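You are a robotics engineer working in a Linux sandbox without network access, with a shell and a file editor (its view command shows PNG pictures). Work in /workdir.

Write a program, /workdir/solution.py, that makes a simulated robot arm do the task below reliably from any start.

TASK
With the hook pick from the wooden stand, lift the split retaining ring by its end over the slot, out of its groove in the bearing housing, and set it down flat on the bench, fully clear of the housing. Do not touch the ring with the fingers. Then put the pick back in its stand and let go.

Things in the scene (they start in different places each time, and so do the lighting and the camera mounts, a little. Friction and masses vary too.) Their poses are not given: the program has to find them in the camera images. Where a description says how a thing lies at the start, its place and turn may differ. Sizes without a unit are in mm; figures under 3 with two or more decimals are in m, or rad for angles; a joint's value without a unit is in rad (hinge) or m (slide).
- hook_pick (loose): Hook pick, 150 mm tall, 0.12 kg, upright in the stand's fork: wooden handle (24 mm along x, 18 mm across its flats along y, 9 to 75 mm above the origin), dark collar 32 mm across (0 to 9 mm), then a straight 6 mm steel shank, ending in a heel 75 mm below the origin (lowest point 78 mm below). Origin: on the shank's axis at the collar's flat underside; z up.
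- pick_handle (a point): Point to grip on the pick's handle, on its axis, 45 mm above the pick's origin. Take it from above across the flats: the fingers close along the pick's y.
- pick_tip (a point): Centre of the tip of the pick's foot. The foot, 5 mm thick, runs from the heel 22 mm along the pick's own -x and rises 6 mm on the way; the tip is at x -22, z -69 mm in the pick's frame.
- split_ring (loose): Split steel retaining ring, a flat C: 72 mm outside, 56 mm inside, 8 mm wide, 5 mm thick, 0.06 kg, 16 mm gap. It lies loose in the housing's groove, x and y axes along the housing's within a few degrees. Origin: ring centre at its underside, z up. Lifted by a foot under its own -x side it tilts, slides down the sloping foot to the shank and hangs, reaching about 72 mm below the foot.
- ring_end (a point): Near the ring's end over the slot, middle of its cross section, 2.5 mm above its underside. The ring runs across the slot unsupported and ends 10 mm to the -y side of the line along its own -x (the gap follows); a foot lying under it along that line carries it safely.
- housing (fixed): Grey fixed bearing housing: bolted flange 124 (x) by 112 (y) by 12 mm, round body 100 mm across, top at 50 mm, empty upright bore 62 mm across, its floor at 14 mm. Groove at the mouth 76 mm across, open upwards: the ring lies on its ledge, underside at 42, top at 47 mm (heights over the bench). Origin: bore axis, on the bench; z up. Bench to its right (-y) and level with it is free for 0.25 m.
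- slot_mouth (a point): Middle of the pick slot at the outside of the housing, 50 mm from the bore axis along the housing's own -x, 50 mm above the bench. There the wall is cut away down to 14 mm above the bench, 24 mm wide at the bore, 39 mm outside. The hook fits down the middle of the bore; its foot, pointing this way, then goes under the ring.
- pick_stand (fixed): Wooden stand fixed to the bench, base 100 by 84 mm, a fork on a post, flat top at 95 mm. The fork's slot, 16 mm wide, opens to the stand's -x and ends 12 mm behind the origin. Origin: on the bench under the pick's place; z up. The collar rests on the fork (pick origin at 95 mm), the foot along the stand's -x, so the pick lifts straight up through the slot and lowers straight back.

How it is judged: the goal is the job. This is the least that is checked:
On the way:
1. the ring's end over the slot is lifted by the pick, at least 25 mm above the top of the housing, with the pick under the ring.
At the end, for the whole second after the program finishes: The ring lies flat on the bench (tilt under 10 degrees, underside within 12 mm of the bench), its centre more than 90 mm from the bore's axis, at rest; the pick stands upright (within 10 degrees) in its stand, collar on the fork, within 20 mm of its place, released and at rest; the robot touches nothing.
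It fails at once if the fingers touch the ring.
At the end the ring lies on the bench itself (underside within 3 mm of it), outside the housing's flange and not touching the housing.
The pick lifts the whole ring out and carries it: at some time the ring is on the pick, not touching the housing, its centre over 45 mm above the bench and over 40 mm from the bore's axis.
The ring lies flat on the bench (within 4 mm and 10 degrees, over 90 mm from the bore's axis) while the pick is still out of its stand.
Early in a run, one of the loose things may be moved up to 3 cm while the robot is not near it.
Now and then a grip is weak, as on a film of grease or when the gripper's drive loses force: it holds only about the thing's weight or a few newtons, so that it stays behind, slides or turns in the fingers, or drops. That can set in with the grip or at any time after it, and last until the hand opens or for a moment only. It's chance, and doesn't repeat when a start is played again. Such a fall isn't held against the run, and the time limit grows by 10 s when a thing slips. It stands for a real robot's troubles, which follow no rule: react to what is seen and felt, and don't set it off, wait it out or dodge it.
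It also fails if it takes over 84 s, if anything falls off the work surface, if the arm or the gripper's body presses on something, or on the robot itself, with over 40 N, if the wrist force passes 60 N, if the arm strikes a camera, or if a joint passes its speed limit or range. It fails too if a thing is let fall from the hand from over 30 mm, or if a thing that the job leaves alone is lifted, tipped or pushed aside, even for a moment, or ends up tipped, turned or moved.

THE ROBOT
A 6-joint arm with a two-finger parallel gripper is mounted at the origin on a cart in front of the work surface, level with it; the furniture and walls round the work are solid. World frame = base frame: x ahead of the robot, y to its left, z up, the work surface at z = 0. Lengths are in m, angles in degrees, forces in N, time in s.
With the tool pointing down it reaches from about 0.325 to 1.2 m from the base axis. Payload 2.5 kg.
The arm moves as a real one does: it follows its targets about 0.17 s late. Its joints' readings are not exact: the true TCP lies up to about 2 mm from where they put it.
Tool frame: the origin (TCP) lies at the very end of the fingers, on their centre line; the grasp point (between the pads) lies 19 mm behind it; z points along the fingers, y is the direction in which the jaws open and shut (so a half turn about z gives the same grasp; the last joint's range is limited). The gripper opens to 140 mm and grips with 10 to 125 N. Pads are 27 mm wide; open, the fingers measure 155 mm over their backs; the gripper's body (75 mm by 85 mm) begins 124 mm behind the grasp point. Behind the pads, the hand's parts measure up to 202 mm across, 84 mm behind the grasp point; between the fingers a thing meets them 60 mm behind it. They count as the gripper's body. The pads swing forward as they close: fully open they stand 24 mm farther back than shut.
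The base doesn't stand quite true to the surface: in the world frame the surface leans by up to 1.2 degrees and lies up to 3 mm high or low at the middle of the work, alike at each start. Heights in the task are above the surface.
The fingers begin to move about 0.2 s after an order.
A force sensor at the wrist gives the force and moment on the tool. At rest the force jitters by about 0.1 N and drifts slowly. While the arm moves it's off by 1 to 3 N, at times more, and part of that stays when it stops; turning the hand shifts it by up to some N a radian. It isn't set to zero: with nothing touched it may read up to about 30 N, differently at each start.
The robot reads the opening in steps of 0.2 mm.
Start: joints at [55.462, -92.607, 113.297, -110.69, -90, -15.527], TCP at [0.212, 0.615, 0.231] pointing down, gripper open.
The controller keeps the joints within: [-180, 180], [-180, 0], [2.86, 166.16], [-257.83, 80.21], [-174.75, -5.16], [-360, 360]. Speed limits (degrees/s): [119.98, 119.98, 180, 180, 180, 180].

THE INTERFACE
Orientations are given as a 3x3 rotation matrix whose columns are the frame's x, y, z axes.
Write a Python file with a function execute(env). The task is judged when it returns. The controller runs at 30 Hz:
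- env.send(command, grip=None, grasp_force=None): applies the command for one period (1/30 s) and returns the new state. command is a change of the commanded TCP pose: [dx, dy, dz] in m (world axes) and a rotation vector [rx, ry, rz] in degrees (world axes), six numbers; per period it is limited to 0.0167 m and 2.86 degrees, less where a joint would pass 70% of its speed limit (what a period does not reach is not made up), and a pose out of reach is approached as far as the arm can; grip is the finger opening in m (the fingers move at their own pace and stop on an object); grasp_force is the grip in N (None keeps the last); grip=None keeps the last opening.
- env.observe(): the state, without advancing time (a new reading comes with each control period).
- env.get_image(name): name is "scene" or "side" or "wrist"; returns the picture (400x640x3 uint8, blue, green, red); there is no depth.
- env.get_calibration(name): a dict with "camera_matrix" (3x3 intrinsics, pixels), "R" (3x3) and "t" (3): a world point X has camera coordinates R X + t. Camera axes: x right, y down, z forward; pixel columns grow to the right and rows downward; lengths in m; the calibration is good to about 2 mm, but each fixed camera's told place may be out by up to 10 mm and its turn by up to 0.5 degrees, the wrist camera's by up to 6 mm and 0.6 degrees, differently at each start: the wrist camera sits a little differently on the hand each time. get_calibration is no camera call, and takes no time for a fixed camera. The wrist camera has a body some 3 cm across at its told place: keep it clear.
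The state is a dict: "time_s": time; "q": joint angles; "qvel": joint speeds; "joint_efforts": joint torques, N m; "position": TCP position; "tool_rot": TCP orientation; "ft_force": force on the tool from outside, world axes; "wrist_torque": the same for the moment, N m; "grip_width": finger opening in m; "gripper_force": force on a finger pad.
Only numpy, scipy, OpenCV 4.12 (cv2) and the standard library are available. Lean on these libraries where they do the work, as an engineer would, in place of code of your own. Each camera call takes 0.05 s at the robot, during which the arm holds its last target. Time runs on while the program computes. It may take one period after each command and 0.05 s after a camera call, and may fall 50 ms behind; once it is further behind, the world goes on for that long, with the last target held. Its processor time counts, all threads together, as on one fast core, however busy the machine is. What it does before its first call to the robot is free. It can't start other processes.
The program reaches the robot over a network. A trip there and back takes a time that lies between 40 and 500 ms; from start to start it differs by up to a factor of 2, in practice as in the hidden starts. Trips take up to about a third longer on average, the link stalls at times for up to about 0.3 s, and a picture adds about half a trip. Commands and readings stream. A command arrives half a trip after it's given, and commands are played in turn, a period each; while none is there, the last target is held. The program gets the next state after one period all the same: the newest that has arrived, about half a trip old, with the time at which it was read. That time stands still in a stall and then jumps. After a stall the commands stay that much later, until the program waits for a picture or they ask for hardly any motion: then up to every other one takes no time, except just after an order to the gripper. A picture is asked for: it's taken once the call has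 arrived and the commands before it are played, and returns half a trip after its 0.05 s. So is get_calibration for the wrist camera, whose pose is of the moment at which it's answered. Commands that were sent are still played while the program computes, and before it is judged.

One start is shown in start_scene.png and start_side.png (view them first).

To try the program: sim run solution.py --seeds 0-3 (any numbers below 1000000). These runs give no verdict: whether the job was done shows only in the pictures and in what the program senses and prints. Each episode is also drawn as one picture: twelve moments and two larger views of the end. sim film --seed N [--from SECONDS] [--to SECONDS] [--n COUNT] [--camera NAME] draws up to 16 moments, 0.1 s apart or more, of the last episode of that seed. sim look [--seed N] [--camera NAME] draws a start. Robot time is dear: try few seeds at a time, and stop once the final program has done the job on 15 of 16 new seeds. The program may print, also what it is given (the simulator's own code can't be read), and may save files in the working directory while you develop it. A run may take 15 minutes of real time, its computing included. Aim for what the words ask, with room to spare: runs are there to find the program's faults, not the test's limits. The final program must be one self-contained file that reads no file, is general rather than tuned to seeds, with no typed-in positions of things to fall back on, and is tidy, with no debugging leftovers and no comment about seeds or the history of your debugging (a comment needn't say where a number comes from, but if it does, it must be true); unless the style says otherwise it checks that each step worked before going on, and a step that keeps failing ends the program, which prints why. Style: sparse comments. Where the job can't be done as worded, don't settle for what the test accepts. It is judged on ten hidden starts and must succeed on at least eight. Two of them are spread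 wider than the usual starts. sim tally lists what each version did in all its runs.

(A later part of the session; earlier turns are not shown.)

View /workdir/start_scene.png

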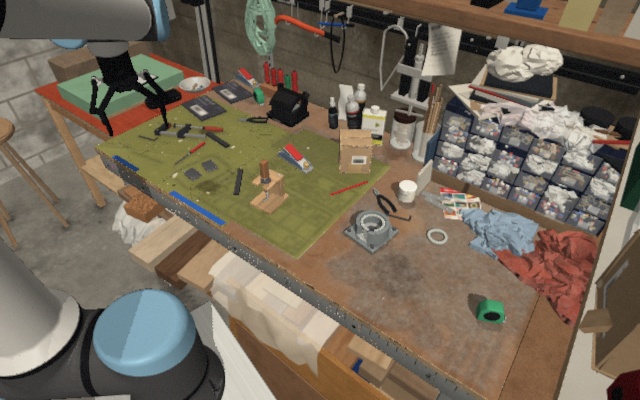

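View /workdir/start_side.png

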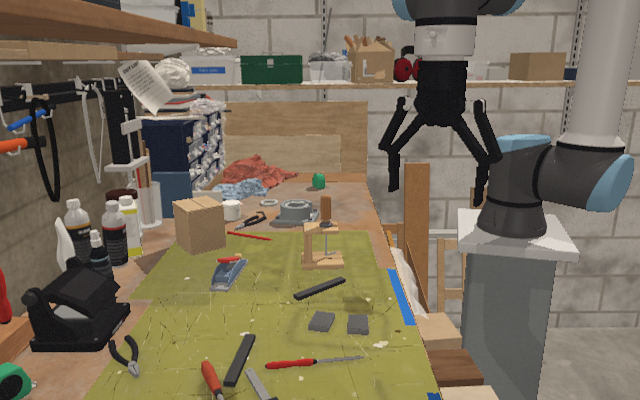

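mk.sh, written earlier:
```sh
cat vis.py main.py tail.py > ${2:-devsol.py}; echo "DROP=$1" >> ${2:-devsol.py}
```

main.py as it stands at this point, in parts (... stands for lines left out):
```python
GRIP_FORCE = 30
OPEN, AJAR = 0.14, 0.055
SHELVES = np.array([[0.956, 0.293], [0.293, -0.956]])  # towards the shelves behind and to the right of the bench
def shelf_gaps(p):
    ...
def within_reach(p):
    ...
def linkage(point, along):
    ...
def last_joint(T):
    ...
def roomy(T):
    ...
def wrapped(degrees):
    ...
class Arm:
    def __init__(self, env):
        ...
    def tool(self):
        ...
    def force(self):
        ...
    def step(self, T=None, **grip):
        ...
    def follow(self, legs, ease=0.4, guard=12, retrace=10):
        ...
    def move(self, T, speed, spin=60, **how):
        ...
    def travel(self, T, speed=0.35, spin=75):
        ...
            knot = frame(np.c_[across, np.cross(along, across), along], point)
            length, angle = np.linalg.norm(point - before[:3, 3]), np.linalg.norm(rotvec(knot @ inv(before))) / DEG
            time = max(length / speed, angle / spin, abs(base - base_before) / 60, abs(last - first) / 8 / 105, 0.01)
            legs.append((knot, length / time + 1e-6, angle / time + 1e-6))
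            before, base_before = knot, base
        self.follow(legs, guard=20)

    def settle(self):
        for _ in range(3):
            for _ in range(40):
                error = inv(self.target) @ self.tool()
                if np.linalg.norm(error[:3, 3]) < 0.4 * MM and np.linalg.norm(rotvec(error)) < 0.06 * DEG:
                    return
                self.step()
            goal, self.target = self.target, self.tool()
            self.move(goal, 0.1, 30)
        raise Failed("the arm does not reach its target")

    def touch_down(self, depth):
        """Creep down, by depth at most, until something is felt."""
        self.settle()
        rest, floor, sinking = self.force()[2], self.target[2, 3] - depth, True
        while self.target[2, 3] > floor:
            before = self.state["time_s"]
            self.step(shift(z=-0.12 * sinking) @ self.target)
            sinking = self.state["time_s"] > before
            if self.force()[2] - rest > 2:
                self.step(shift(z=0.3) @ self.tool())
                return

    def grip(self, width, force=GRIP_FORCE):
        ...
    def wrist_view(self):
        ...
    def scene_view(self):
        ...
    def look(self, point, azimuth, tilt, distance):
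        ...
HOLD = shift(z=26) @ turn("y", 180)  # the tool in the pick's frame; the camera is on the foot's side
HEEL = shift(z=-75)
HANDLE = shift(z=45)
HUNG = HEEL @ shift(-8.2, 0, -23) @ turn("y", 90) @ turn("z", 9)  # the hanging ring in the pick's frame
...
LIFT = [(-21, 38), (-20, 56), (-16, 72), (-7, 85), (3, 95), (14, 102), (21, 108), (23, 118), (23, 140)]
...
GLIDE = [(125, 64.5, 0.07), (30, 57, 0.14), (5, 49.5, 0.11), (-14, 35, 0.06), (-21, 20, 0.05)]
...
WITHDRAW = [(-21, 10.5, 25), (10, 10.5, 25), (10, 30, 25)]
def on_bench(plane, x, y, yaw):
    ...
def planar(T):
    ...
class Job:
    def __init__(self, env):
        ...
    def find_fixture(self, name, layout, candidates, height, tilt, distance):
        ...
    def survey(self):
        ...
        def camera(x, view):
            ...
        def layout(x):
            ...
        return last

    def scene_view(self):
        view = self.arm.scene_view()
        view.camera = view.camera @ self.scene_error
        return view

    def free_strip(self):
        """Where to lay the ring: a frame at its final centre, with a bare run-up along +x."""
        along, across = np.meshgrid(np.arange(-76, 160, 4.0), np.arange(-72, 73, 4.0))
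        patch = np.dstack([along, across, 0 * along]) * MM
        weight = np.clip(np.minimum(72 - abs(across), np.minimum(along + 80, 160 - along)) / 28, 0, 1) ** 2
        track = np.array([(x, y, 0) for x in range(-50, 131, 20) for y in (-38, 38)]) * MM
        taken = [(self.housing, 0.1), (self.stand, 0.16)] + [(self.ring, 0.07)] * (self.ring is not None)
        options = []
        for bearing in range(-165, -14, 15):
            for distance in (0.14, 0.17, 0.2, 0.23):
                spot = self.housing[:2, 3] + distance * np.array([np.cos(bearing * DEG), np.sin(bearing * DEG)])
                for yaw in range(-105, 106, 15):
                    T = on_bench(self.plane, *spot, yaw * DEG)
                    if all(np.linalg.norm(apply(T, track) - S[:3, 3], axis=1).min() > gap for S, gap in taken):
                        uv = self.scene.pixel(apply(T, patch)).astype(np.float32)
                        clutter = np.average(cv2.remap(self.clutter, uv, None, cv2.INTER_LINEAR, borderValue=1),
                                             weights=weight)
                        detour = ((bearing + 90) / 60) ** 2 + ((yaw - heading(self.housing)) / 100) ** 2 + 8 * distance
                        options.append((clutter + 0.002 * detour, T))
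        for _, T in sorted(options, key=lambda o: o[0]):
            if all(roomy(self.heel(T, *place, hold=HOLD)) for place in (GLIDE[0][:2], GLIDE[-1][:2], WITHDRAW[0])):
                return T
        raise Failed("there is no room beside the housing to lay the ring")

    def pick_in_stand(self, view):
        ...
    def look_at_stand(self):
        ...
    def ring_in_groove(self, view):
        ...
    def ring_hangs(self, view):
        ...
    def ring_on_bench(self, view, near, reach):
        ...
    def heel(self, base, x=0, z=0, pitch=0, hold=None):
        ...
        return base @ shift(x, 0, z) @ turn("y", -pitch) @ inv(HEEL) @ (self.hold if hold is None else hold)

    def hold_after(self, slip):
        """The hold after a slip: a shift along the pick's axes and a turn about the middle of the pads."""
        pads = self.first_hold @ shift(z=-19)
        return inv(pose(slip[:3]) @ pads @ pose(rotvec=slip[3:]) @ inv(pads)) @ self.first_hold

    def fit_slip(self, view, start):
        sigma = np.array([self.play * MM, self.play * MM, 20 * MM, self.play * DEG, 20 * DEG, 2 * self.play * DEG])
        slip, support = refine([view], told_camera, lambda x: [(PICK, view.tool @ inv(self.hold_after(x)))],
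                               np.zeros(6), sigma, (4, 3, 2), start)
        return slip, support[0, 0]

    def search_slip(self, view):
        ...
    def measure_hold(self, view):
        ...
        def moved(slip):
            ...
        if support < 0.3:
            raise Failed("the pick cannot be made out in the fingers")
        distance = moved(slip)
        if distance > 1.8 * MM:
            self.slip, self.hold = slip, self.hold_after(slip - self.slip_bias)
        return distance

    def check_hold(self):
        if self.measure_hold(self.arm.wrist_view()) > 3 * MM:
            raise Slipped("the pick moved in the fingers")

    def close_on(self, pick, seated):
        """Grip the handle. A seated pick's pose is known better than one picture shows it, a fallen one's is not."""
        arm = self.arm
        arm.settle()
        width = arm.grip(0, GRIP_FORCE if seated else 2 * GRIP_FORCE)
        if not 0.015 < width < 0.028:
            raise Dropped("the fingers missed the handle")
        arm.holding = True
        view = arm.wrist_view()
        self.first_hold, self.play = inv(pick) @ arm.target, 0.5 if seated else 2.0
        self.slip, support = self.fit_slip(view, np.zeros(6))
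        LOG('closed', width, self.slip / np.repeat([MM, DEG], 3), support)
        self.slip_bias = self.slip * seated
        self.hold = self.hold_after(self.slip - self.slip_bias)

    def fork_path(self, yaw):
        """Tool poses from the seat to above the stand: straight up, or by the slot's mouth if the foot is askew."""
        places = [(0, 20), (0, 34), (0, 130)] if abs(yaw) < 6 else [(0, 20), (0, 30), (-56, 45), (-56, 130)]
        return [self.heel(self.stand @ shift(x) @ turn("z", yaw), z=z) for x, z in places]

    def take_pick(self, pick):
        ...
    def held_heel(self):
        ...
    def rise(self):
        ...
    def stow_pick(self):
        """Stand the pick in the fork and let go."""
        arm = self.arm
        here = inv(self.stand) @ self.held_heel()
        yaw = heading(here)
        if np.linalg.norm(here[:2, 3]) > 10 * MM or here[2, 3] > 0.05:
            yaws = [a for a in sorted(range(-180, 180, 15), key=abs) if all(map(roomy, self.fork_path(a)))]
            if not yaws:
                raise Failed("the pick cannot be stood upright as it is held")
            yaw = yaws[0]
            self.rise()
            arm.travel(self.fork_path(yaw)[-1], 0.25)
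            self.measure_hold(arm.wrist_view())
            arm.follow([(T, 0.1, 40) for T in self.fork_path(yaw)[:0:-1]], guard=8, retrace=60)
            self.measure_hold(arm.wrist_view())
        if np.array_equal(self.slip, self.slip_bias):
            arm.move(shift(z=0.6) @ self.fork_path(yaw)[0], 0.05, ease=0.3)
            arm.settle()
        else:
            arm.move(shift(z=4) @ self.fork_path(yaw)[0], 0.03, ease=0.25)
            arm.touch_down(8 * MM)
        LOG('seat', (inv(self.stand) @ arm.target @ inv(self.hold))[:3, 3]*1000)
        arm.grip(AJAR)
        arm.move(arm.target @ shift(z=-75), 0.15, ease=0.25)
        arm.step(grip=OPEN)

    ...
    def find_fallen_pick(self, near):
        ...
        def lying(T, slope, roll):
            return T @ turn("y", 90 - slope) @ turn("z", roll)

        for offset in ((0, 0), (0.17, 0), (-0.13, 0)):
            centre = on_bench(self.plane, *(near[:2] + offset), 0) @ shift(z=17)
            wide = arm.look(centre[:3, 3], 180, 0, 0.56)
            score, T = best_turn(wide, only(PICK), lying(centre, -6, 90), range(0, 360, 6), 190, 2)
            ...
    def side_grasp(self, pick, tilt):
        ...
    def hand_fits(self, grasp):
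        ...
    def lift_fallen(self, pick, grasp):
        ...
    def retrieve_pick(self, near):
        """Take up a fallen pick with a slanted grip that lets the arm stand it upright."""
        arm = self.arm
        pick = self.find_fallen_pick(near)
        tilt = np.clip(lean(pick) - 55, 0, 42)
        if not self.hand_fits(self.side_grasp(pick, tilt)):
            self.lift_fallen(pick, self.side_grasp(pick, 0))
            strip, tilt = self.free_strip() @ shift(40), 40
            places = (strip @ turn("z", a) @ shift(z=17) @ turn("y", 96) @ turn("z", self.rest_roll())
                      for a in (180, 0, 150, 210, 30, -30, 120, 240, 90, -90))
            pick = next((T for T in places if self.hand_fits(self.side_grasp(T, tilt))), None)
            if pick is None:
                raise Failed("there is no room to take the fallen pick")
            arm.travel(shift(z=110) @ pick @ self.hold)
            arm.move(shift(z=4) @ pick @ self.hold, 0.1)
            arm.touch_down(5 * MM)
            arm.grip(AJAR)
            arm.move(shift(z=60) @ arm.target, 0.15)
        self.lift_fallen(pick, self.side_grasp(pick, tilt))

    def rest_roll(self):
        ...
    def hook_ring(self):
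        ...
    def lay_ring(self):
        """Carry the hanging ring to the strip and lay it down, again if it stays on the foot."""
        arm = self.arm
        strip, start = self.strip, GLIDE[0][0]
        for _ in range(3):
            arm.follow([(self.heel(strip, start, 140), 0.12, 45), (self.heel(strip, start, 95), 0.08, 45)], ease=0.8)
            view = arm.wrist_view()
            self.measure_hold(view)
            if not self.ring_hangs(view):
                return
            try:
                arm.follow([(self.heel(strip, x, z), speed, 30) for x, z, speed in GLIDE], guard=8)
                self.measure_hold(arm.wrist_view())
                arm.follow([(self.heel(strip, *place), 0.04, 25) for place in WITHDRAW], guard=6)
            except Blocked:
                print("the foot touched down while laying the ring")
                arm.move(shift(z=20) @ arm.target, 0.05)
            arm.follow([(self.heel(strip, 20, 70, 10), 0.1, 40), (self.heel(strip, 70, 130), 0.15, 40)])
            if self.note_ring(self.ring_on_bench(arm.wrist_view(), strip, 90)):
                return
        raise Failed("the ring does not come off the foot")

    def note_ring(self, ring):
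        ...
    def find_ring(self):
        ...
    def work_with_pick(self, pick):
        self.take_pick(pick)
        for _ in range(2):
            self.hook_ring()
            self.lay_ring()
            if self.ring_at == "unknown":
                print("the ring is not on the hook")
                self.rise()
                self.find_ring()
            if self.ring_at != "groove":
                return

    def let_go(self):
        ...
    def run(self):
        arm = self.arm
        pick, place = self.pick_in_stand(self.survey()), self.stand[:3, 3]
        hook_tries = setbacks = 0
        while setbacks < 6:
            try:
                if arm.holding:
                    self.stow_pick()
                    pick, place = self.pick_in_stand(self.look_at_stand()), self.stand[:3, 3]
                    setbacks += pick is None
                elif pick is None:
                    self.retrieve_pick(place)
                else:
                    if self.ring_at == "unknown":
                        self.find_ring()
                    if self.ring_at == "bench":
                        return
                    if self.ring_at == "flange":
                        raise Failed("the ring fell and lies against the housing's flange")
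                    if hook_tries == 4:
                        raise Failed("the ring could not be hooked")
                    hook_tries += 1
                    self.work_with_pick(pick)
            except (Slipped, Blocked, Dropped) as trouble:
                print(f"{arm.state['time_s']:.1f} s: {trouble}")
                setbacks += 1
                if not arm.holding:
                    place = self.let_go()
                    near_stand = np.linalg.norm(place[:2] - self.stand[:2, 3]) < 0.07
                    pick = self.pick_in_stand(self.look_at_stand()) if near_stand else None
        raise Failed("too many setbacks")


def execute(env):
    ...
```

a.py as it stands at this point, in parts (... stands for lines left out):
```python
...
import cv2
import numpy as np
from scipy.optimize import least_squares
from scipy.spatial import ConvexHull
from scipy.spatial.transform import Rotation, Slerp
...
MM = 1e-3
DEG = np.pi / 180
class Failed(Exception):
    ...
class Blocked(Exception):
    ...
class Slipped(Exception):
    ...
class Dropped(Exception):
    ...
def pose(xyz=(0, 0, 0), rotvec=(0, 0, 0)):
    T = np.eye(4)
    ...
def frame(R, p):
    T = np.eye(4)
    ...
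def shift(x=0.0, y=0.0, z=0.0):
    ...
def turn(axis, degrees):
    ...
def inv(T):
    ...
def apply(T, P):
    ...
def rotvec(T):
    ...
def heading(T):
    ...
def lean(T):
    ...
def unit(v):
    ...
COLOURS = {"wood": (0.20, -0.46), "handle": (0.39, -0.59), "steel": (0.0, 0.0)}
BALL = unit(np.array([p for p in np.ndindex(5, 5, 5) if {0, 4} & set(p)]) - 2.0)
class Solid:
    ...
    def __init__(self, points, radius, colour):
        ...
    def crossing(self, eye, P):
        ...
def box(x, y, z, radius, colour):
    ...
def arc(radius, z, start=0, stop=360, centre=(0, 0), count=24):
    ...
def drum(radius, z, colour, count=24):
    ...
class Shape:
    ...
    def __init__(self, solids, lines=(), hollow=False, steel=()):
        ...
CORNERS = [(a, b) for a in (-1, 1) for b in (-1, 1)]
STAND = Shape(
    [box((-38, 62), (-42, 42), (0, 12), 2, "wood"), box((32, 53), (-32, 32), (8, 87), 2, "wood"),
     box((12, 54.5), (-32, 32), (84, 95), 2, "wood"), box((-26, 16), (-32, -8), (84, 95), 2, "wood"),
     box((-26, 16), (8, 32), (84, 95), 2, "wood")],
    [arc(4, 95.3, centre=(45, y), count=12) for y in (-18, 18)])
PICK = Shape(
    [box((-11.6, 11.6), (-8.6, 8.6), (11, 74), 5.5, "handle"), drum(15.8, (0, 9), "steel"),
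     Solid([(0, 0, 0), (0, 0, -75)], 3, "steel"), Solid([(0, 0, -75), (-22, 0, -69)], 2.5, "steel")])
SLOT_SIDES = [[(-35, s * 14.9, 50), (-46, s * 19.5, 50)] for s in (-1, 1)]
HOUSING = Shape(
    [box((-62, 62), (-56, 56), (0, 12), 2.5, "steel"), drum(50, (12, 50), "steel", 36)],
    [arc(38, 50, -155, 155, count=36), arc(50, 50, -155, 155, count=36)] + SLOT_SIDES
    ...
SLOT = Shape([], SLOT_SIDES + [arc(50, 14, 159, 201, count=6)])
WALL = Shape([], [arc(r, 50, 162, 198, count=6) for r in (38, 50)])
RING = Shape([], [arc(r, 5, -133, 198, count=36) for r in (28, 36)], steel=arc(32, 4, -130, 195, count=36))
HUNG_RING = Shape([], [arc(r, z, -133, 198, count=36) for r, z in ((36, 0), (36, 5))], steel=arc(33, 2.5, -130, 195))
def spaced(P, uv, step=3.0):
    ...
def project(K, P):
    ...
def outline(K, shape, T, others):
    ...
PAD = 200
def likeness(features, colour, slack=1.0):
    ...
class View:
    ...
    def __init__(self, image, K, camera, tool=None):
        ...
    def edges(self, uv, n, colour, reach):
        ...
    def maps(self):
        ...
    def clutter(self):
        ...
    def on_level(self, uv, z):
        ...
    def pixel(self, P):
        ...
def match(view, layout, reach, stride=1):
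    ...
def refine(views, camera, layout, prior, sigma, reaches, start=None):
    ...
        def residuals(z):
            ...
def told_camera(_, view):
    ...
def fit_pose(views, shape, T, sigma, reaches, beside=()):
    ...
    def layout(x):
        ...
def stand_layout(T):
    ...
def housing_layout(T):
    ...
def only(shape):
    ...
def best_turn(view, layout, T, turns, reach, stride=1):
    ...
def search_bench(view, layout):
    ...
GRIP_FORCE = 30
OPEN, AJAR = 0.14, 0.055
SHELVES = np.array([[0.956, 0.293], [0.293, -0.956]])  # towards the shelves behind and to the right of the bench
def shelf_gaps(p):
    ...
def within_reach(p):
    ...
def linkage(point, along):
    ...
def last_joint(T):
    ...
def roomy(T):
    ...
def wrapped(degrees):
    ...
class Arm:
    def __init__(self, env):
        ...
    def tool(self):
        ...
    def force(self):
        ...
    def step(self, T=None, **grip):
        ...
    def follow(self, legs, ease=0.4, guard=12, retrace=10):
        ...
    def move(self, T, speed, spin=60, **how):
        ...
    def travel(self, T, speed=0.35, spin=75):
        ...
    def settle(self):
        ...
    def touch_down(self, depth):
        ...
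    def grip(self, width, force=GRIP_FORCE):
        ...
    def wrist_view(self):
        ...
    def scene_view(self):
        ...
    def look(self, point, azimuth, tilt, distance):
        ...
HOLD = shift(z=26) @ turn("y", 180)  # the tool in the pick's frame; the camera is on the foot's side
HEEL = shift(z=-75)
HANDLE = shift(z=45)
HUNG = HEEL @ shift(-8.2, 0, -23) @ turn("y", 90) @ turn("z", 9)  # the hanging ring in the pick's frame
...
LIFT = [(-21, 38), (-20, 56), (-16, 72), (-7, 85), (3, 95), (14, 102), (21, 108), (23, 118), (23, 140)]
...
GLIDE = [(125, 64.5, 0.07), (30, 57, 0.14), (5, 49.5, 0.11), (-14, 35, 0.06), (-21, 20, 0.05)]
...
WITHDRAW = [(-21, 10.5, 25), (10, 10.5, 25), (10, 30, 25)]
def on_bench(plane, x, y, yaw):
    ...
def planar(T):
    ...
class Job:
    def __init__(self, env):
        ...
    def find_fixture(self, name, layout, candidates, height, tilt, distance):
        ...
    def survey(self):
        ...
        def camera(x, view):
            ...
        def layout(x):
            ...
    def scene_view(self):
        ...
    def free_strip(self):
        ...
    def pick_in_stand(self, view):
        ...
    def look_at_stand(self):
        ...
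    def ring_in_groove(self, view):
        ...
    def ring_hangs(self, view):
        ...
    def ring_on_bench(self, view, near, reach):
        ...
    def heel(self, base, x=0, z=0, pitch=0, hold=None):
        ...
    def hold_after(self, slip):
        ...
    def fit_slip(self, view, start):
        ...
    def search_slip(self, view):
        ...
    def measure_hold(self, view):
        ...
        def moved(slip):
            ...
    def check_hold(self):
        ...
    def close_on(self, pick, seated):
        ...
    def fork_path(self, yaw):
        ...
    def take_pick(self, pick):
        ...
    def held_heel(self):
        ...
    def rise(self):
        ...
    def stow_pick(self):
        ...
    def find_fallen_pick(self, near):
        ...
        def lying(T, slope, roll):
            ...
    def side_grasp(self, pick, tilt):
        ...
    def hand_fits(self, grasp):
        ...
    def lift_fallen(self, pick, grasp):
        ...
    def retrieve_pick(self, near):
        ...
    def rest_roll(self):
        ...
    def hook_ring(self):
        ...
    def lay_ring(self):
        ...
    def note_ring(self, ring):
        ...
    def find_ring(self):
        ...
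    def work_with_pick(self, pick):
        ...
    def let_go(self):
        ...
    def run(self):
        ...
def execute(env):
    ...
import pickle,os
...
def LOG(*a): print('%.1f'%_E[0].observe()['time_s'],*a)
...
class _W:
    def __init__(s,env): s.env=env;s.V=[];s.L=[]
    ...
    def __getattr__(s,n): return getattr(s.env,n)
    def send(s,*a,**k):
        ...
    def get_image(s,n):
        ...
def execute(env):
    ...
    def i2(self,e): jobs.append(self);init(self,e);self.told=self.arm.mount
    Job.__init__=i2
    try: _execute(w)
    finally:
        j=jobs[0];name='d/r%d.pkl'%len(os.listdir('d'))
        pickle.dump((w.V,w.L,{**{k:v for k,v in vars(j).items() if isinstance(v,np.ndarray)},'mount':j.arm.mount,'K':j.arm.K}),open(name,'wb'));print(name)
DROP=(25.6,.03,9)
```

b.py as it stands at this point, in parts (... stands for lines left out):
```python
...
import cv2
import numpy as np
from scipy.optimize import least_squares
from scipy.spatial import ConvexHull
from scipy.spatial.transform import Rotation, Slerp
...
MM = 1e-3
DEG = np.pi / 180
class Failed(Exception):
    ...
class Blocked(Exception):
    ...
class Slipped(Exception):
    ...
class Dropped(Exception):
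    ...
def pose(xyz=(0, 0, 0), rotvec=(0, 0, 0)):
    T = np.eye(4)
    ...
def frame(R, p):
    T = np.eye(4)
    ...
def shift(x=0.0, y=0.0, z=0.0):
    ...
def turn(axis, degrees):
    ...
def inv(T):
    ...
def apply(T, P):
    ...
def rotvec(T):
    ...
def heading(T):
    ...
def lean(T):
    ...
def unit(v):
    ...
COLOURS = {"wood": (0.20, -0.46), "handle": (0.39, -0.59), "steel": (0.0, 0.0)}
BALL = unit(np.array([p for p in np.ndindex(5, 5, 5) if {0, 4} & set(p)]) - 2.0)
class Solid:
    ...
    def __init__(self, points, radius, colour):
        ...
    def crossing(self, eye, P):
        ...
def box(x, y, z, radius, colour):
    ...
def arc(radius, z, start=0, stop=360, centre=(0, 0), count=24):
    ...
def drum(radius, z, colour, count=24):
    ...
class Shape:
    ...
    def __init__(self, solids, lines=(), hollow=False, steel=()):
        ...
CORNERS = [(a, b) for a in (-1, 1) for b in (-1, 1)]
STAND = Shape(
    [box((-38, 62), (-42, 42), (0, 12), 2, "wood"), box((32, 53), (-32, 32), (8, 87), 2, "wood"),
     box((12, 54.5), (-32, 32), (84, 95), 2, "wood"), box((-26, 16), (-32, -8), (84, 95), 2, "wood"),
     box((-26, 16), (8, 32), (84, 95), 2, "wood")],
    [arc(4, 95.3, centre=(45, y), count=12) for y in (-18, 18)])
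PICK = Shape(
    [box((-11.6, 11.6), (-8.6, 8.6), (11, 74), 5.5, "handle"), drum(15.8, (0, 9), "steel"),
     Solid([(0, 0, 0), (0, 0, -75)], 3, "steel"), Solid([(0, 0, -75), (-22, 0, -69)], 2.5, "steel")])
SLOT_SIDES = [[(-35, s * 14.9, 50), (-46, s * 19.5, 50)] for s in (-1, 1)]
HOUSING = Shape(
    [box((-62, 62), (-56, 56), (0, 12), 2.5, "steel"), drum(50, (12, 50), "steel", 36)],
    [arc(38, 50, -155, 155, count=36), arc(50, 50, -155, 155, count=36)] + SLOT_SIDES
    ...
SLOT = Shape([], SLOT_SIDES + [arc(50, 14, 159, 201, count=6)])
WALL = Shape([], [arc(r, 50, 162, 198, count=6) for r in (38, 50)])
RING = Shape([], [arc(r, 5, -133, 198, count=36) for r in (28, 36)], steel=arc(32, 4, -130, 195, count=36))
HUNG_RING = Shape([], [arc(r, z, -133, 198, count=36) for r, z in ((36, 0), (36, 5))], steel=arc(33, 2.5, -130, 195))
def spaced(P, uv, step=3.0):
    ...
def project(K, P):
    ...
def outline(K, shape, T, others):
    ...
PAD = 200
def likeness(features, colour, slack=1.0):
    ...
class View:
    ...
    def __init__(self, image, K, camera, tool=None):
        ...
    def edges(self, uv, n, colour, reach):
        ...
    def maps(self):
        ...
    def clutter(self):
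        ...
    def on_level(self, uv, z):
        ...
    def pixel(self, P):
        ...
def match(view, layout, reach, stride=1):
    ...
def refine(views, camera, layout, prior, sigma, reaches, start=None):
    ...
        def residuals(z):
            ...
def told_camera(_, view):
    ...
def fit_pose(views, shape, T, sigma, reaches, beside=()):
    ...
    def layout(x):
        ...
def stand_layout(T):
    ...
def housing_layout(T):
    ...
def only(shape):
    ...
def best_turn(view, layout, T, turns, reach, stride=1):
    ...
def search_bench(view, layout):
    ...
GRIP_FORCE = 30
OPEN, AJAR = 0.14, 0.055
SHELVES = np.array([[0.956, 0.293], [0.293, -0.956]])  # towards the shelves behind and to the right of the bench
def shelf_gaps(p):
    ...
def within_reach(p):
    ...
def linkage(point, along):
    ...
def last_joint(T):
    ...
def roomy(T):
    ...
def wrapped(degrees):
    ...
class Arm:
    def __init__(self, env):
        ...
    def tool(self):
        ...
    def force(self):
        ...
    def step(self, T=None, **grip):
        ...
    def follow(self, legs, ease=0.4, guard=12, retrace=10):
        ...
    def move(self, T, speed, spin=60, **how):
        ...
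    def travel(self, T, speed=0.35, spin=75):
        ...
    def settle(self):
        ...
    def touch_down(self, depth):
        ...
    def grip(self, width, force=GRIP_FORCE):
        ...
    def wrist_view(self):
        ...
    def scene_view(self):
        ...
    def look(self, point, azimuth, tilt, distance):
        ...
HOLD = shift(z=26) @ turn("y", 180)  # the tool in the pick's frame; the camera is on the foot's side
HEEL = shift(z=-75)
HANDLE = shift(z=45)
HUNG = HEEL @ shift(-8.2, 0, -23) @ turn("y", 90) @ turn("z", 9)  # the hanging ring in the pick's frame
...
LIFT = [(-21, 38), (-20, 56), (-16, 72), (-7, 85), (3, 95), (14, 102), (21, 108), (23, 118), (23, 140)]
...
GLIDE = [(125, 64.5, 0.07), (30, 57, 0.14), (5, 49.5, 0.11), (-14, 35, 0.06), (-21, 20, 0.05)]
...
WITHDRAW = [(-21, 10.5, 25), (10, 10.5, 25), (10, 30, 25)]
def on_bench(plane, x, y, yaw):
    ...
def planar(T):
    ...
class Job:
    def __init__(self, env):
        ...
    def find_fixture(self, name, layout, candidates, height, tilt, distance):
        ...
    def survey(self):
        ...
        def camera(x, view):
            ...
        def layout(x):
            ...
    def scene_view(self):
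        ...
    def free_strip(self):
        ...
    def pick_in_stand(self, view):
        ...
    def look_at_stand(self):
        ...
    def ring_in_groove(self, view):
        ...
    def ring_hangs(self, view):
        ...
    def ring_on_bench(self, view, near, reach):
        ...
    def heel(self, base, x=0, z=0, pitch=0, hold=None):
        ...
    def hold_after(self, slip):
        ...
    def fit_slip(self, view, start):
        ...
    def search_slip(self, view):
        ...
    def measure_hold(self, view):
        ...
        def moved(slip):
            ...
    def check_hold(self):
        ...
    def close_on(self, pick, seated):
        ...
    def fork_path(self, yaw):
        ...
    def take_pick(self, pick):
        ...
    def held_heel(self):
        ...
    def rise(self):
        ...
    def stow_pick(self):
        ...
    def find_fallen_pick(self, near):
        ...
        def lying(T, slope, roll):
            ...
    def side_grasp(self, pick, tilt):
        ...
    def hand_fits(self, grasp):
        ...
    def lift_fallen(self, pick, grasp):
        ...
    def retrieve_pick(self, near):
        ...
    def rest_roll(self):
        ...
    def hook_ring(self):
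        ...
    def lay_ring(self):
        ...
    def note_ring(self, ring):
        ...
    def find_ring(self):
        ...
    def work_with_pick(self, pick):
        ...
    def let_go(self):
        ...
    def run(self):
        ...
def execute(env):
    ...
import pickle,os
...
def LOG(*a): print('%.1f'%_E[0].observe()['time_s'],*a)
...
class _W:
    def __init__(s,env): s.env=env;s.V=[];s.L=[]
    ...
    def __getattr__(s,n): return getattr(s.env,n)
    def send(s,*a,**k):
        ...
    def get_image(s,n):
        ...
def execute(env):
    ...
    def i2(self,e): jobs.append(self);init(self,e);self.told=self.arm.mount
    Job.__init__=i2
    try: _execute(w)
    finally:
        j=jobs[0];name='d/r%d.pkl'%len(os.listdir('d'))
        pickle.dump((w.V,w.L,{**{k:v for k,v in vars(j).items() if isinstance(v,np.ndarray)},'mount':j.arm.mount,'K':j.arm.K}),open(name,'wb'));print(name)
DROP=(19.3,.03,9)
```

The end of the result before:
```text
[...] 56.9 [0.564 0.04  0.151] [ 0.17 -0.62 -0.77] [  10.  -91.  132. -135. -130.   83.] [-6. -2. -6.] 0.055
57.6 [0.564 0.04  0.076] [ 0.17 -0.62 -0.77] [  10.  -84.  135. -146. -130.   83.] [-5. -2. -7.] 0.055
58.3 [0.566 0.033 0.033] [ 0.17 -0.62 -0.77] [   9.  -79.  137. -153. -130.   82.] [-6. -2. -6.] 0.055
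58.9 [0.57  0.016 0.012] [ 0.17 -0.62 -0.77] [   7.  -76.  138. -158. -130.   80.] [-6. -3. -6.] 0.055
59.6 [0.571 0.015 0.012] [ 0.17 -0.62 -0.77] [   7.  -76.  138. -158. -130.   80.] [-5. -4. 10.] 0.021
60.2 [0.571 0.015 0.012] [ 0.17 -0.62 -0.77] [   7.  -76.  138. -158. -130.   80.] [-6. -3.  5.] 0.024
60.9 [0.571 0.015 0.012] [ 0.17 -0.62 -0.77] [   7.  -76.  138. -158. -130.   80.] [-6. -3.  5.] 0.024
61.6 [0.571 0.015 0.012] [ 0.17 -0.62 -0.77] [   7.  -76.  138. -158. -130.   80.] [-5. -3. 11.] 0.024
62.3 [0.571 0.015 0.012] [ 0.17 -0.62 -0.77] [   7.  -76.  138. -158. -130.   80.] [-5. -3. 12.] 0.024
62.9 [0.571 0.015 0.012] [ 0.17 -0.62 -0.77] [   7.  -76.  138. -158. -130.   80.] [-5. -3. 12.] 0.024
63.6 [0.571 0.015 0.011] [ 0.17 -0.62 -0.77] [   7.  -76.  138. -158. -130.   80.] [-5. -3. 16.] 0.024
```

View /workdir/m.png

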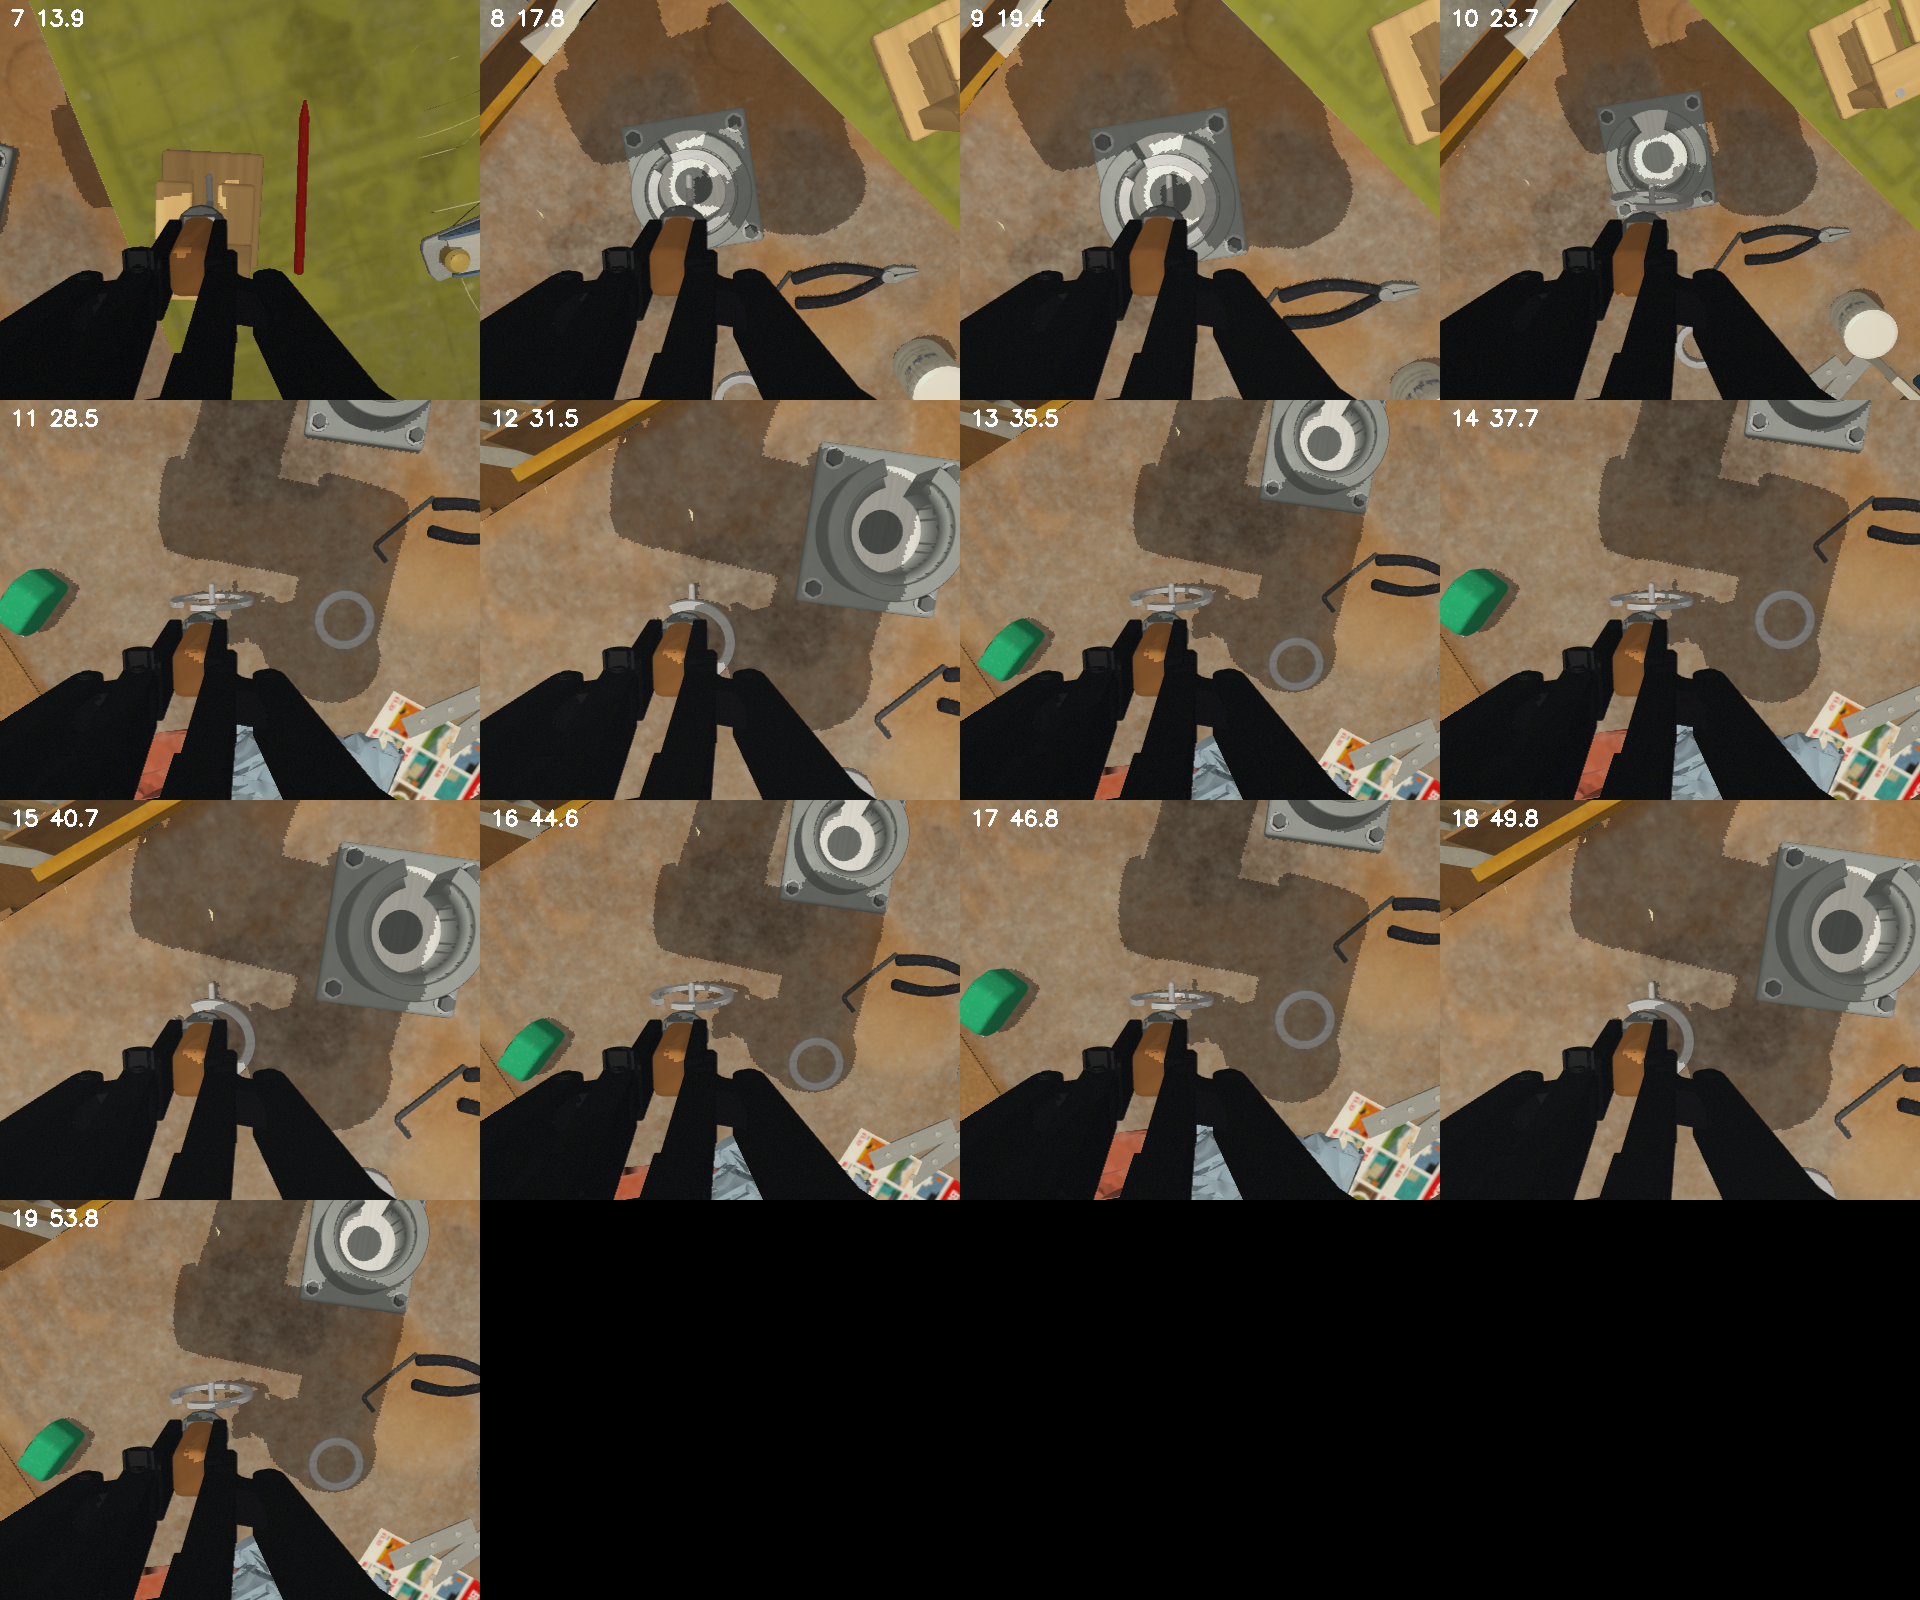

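```bash
cd /workdir; python3 - <<'E'
s=open('main.py').read()
a=s.index("    def settle");b=s.index("    def touch_down")
s=s[:a]+'''    def settle(self):
        """Wait for the arm to arrive, and make up any way that the controller's limits cut off."""
        for _ in range(3):
            for waited in range(40):
                error = inv(self.target) @ self.tool()
                miss = max(np.linalg.norm(error[:3, 3]) / MM, np.linalg.norm(rotvec(error)) / DEG / 0.15)
                if miss < 0.4 or (waited > 18 and miss < 2.5):
                    return
                self.step()
            goal, self.target = self.target, self.tool()
            self.move(goal, 0.1, 30)
        raise Blocked("the arm does not reach its target")

'''+s[b:]
s=s.replace('''        """Creep down, by depth at most, until something is felt."""''','''        """Creep down, by depth at most; true if something is felt."""''').replace('''                self.step(shift(z=0.3) @ self.tool())
                return
''','''                self.step(shift(z=0.3) @ self.tool())
                return True
        return False
''')
a=s.index("    def fit_slip");b=s.index("    def check_hold")
s=s[:a]+'''    def fit_slip(self, views, start, play):
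        """Fit the slip; play is the expected shift in mm across the pick's axis."""
        sigma = np.array([play * MM, self.play * MM, 20 * MM, self.play * DEG, 20 * DEG, 2 * self.play * DEG])
        slip, support = refine(views, told_camera, lambda x: [(PICK, views[0].tool @ inv(self.hold_after(x)))],
                               np.zeros(6), sigma, (4, 3, 2), start)
        return slip, support[:, 0]

    def search_slip(self, view):
        """The wrist camera looks along the pick and misjudges a slide, so the fixed camera helps."""
        scene = self.scene_view()

        def score(seen, slip, reach):
            return match(seen, [(PICK, view.tool @ inv(self.hold_after(slip)))], reach)

        starts = []
        for slide in range(-45, 16, 3):
            tries = [np.array([0, 0, slide * MM, 0, angle * DEG, 0]) for angle in
                     np.round(self.slip[4] / DEG) + np.array([0, -3, 3, -7, 7, -12, 12, -18, 18, -25, 25, -34, 34])]
            (fit, moved), slip = max(((score(view, x, 12), x) for x in tries), key=lambda f: f[0][0])
            slip[0] = (view.tool @ inv(self.first_hold))[:3, 0] @ moved
            starts.append((fit + score(scene, slip, 1)[0], slip))
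        fits = [self.fit_slip([view, scene], x, 3) for _, x in sorted(starts, key=lambda f: -f[0])[:6]]
        LOG('cands', [(round(x[2]*1000,1), su.round(2)) for x, su in fits])
        return max(fits, key=lambda f: f[1].sum())

    def measure_hold(self, view):
        """Update the hold from a wrist picture; returns how far the heel has moved in the hand."""
        def apart(a, b):
            return np.linalg.norm(((inv(self.hold_after(a)) - inv(self.hold_after(b))) @ HEEL)[:3, 3])

        seen, support = self.fit_slip([view], self.seen, self.play)
        LOG('hold', (seen - self.seen) / np.repeat([MM, DEG], 3), round(apart(seen, self.seen)*1000,1), support)
        if support[0] > 0.45 and apart(seen, self.seen) < 2 * MM:
            return 0
        slip, support = self.search_slip(view)
        LOG('HOLD', (slip - self.slip) / np.repeat([MM, DEG], 3), round(apart(slip, self.slip)*1000,1), support)
        if support[0] < 0.3:
            raise Failed("the pick cannot be made out in the fingers")
        moved = apart(slip, self.slip)
        if moved > 2 * MM:
            self.slip, self.hold, self.hold_known = slip, self.hold_after(slip), False
            self.seen, _ = self.fit_slip([view], slip, self.play)
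        return moved

    def feel_for(self, base, z):
        """Creep down on to a surface that stops the heel at height z in a frame, and correct the hold by it."""
        if self.arm.touch_down(12 * MM):
            error = (inv(base) @ self.held_heel())[2, 3] - z * MM
            LOG('felt', error * 1000)
            self.hold = pose([0, 0, error]) @ self.hold

'''+s[b:]
a=s.index("        self.slip, support = self.fit_slip(view, np.zeros(6))");b=s.index("    def fork_path")
s=s[:a]+'''        self.seen, support = self.fit_slip([view], np.zeros(6), self.play)
        LOG('closed', width, self.seen / np.repeat([MM, DEG], 3), support)
        self.slip = np.zeros(6) if seated else self.seen
        self.hold, self.hold_known = self.hold_after(self.slip), seated

'''+s[b:]
s=s.replace("if np.array_equal(self.slip, self.slip_bias):","if self.hold_known:")
s=s.replace('''            arm.move(shift(z=4) @ self.fork_path(yaw)[0], 0.03, ease=0.25)
            arm.touch_down(8 * MM)''','''            arm.move(shift(z=5) @ self.fork_path(yaw)[0], 0.02, ease=0.25, guard=5)
            arm.touch_down(11 * MM)''')
s=s.replace('''                arm.follow([(self.heel(strip, *place), 0.04, 25) for place in WITHDRAW], guard=6)
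''','''                if not self.hold_known:
                    arm.move(self.heel(strip, GLIDE[-1][0], 10), 0.015, ease=0.2, guard=4)
                    self.feel_for(strip, 4.5)
                    arm.move(self.heel(strip, GLIDE[-1][0], 10), 0.03, ease=0.2, guard=None)
                arm.follow([(self.heel(strip, *place), 0.04, 25) for place in WITHDRAW], guard=6)
''').replace('''                print("the foot touched down while laying the ring")
''','''                print("the foot met something while laying the ring")
                self.hold, self.hold_known = shift(z=4) @ self.hold, False
''')
s=s.replace('''            score, T = best_turn(wide, only(PICK)''','''            if self.ring_at == "unknown":
                self.note_ring(self.ring_on_bench(wide, centre, 190))
            score, T = best_turn(wide, only(PICK)''')
s=s.replace('''            strip, tilt = self.free_strip() @ shift(40), 40
''','''            strip, tilt = self.free_strip(avoid=pick) @ shift(40), 40
''')
s=s.replace("    def free_strip(self):","    def free_strip(self, avoid=None):").replace("taken = [(self.housing, 0.1), (self.stand, 0.16)] + [(self.ring, 0.07)] * (self.ring is not None)","taken = [(self.housing, 0.1), (self.stand, 0.16)] + [(T, 0.09) for T in (avoid,) if T is not None]")
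s=s.replace("self.free_strip(avoid=pick)","self.free_strip(pick if self.ring is None else self.ring)")
s=s.replace("arm.move(shift(z=4) @ pick @ self.hold, 0.1)\n            arm.touch_down(5 * MM)","arm.follow([(shift(z=15) @ pick @ self.hold, 0.15, 60), (shift(z=3) @ pick @ self.hold, 0.03, 60)], guard=6)\n            arm.settle()")
open('main.py','w').write(s)
E
sh mk.sh "(25.6,.03,9)" a.py; sh mk.sh "(19.3,.03,9)" b.py;  sim run a.py --seeds 9 | cut -c1-190 | tail -n +10; sim run b.py --seeds 10 | cut -c1-190
```

```text
    9.8 in stand [-0.64  1.35  0.01] 2.026804331496177 0.9285714285714286
    12.3 closed 0.017404 [-0.13 -0.11  0.32  0.04 -0.29 -0.09] [0.73]
    13.2 hold [-0.01 -0.03 -0.12  0.   -0.05  0.04] 0.2 [0.72]
    17.5 hold [-0.01  0.03 -0.26 -0.1   0.5  -0.07] 1.1 [0.55]
    18.9 hold [-0.   -0.01 -0.48 -0.08  0.54 -0.06] 1.2 [0.52]
    23.4 hold [ 0.    0.   -0.62 -0.06  0.09 -0.06] 0.7 [0.54]
    26.3 s: the pick fell from the fingers
    29.6 on bench [129.4   23.03   0.42] 0.9227791206255073 -74.99847354271768 0.9468085106382979
    29.9 fallen 0.5046153664588928 [0.46 0.09 0.02]
    32.9 fallen fit [0.46 0.1  0.02] [-0.95  0.3  -0.12] [ 0.04 -0.99] [np.float64(0.84), np.float64(0.75), np.float64(0.77), np.float64(0.73), np.float64(0.84), np.float64(0.73)]
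    40.1 closed 0.021068 [-0.5  -0.37 -0.44  0.27 -1.41  0.11] [0.76]
    42.0 hold [-0.03  0.13  0.13 -0.13  0.37 -0.03] 0.6 [0.72]
    50.8 closed 0.02061 [-0.55 -1.22  0.87  0.24 -0.03 -0.  ] [0.79]
    52.8 hold [ 0.04  0.62 -0.22  0.06  0.12  0.05] 0.4 [0.79]
    58.0 hold [ 0.28 -0.43  0.05 -0.23 -0.2  -0.01] 0.1 [0.8]
    59.8 hold [-0.02  0.26  0.02  0.56  0.12  0.48] 0.1 [0.71]
    62.0 seat [ 0.    0.03 96.84]
    65.9 in stand [-0.16  1.51  0.02] 0.6537684148989287 0.94
    done: the ring lies on the bench and the pick is back in its stand
    d/r17.pkl
seed 9 drawn, picture: /workdir/pics/film_19_9.png
1 run
seed 10: ran (51.23 s, 2.23 s of it while the program computed)
  peaks (forces smoothed over 0.04 s; joint_speed as a share of its limit): {'wrist_N': 5.6, 'joint_speed': 0.48}
  printed:
    3.4 stand 0.6428450345993042 -8.0
    5.4 housing 0.5985449552536011 -24.0
    7.9 side 0
    10.1 fit [   2.7    -3.59   -2.55   -1.52    2.1     4.43    1.32    4.98   -3.2    -4.74   -0.83   -3.31   -1.02   12.38   -4.39  570.21  264.26 -107.58  555.31   28.62 -399.89
        2.03    1.67   96.63   -0.1     0.06] [0.99 0.98 0.92 0.97 0.27 0.   0.7  0.88 1.   0.83 0.77 0.76 1.   0.92 0.91 0.96 0.96 0.99 0.9  0.76]
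    10.4 strip [  44.   -164.21    1.27] -14.999612288471603
    10.5 in stand [ 2.16  1.46 -0.02] 2.9135610712029436 0.9215686274509803
    13.0 closed 0.017404 [-0.03 -0.06 -1.35 -0.12  0.17  0.14] [1.]
    14.0 hold [-0.   -0.03  0.04 -0.02 -0.04 -0.09] 0.1 [0.97]
    17.8 hold [-0.07 -0.06  0.26 -0.01 -0.03 -0.11] 0.3 [0.69]
    19.4 hold [-0.04  0.01  0.04  0.03  0.22 -0.22] 0.5 [0.64]
    23.7 hold [-0.01 -0.02 -3.78  0.12  3.85 -0.17] 8.8 [0.24]
    24.3 cands [(np.float64(-7.5), array([0.59, 0.61])), (np.float64(-7.6), array([0.61, 0.61])), (np.float64(-7.6), array([0.6, 0.6])), (np.float64(-7.7), array([0.6 , 0.62])), (np.float64(
    24.3 HOLD [ 3.43  0.02 -7.6  -0.13 -2.7  -0.09] 11.8 [0.61 0.61]
    28.7 hold [ 0.04  0.01 -0.39 -0.    0.09 -0.03] 0.4 [0.77]
    28.8 hangs 0.5767922401428223
    31.8 hold [ 0.04  0.03 -0.36 -0.02  0.1  -0.03] 0.4 [0.77]
    33.7 felt 3.81598041215519
    39.4 on bench [-0.9  -1.97  1.27] 0.9829873144385357 0.0009388684644234776 0.991304347826087
    42.1 hold [ 0.04  0.05 -0.24  0.    0.   -0.08] 0.3 [0.95]
    44.0 hold [ 0.03  0.03 -0.38  0.   -0.01 -0.04] 0.4 [0.95]
    47.0 seat [-0.14 -0.04 93.56]
    49.9 in stand [ 0.41  0.33 -0.  ] 0.6145724419595047 0.9285714285714286
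    done: the ring lies on the bench and the pick is back in its stand
    d/r18.pkl
seed 10 drawn, picture: /workdir/pics/film_20_10.png
1 run
```

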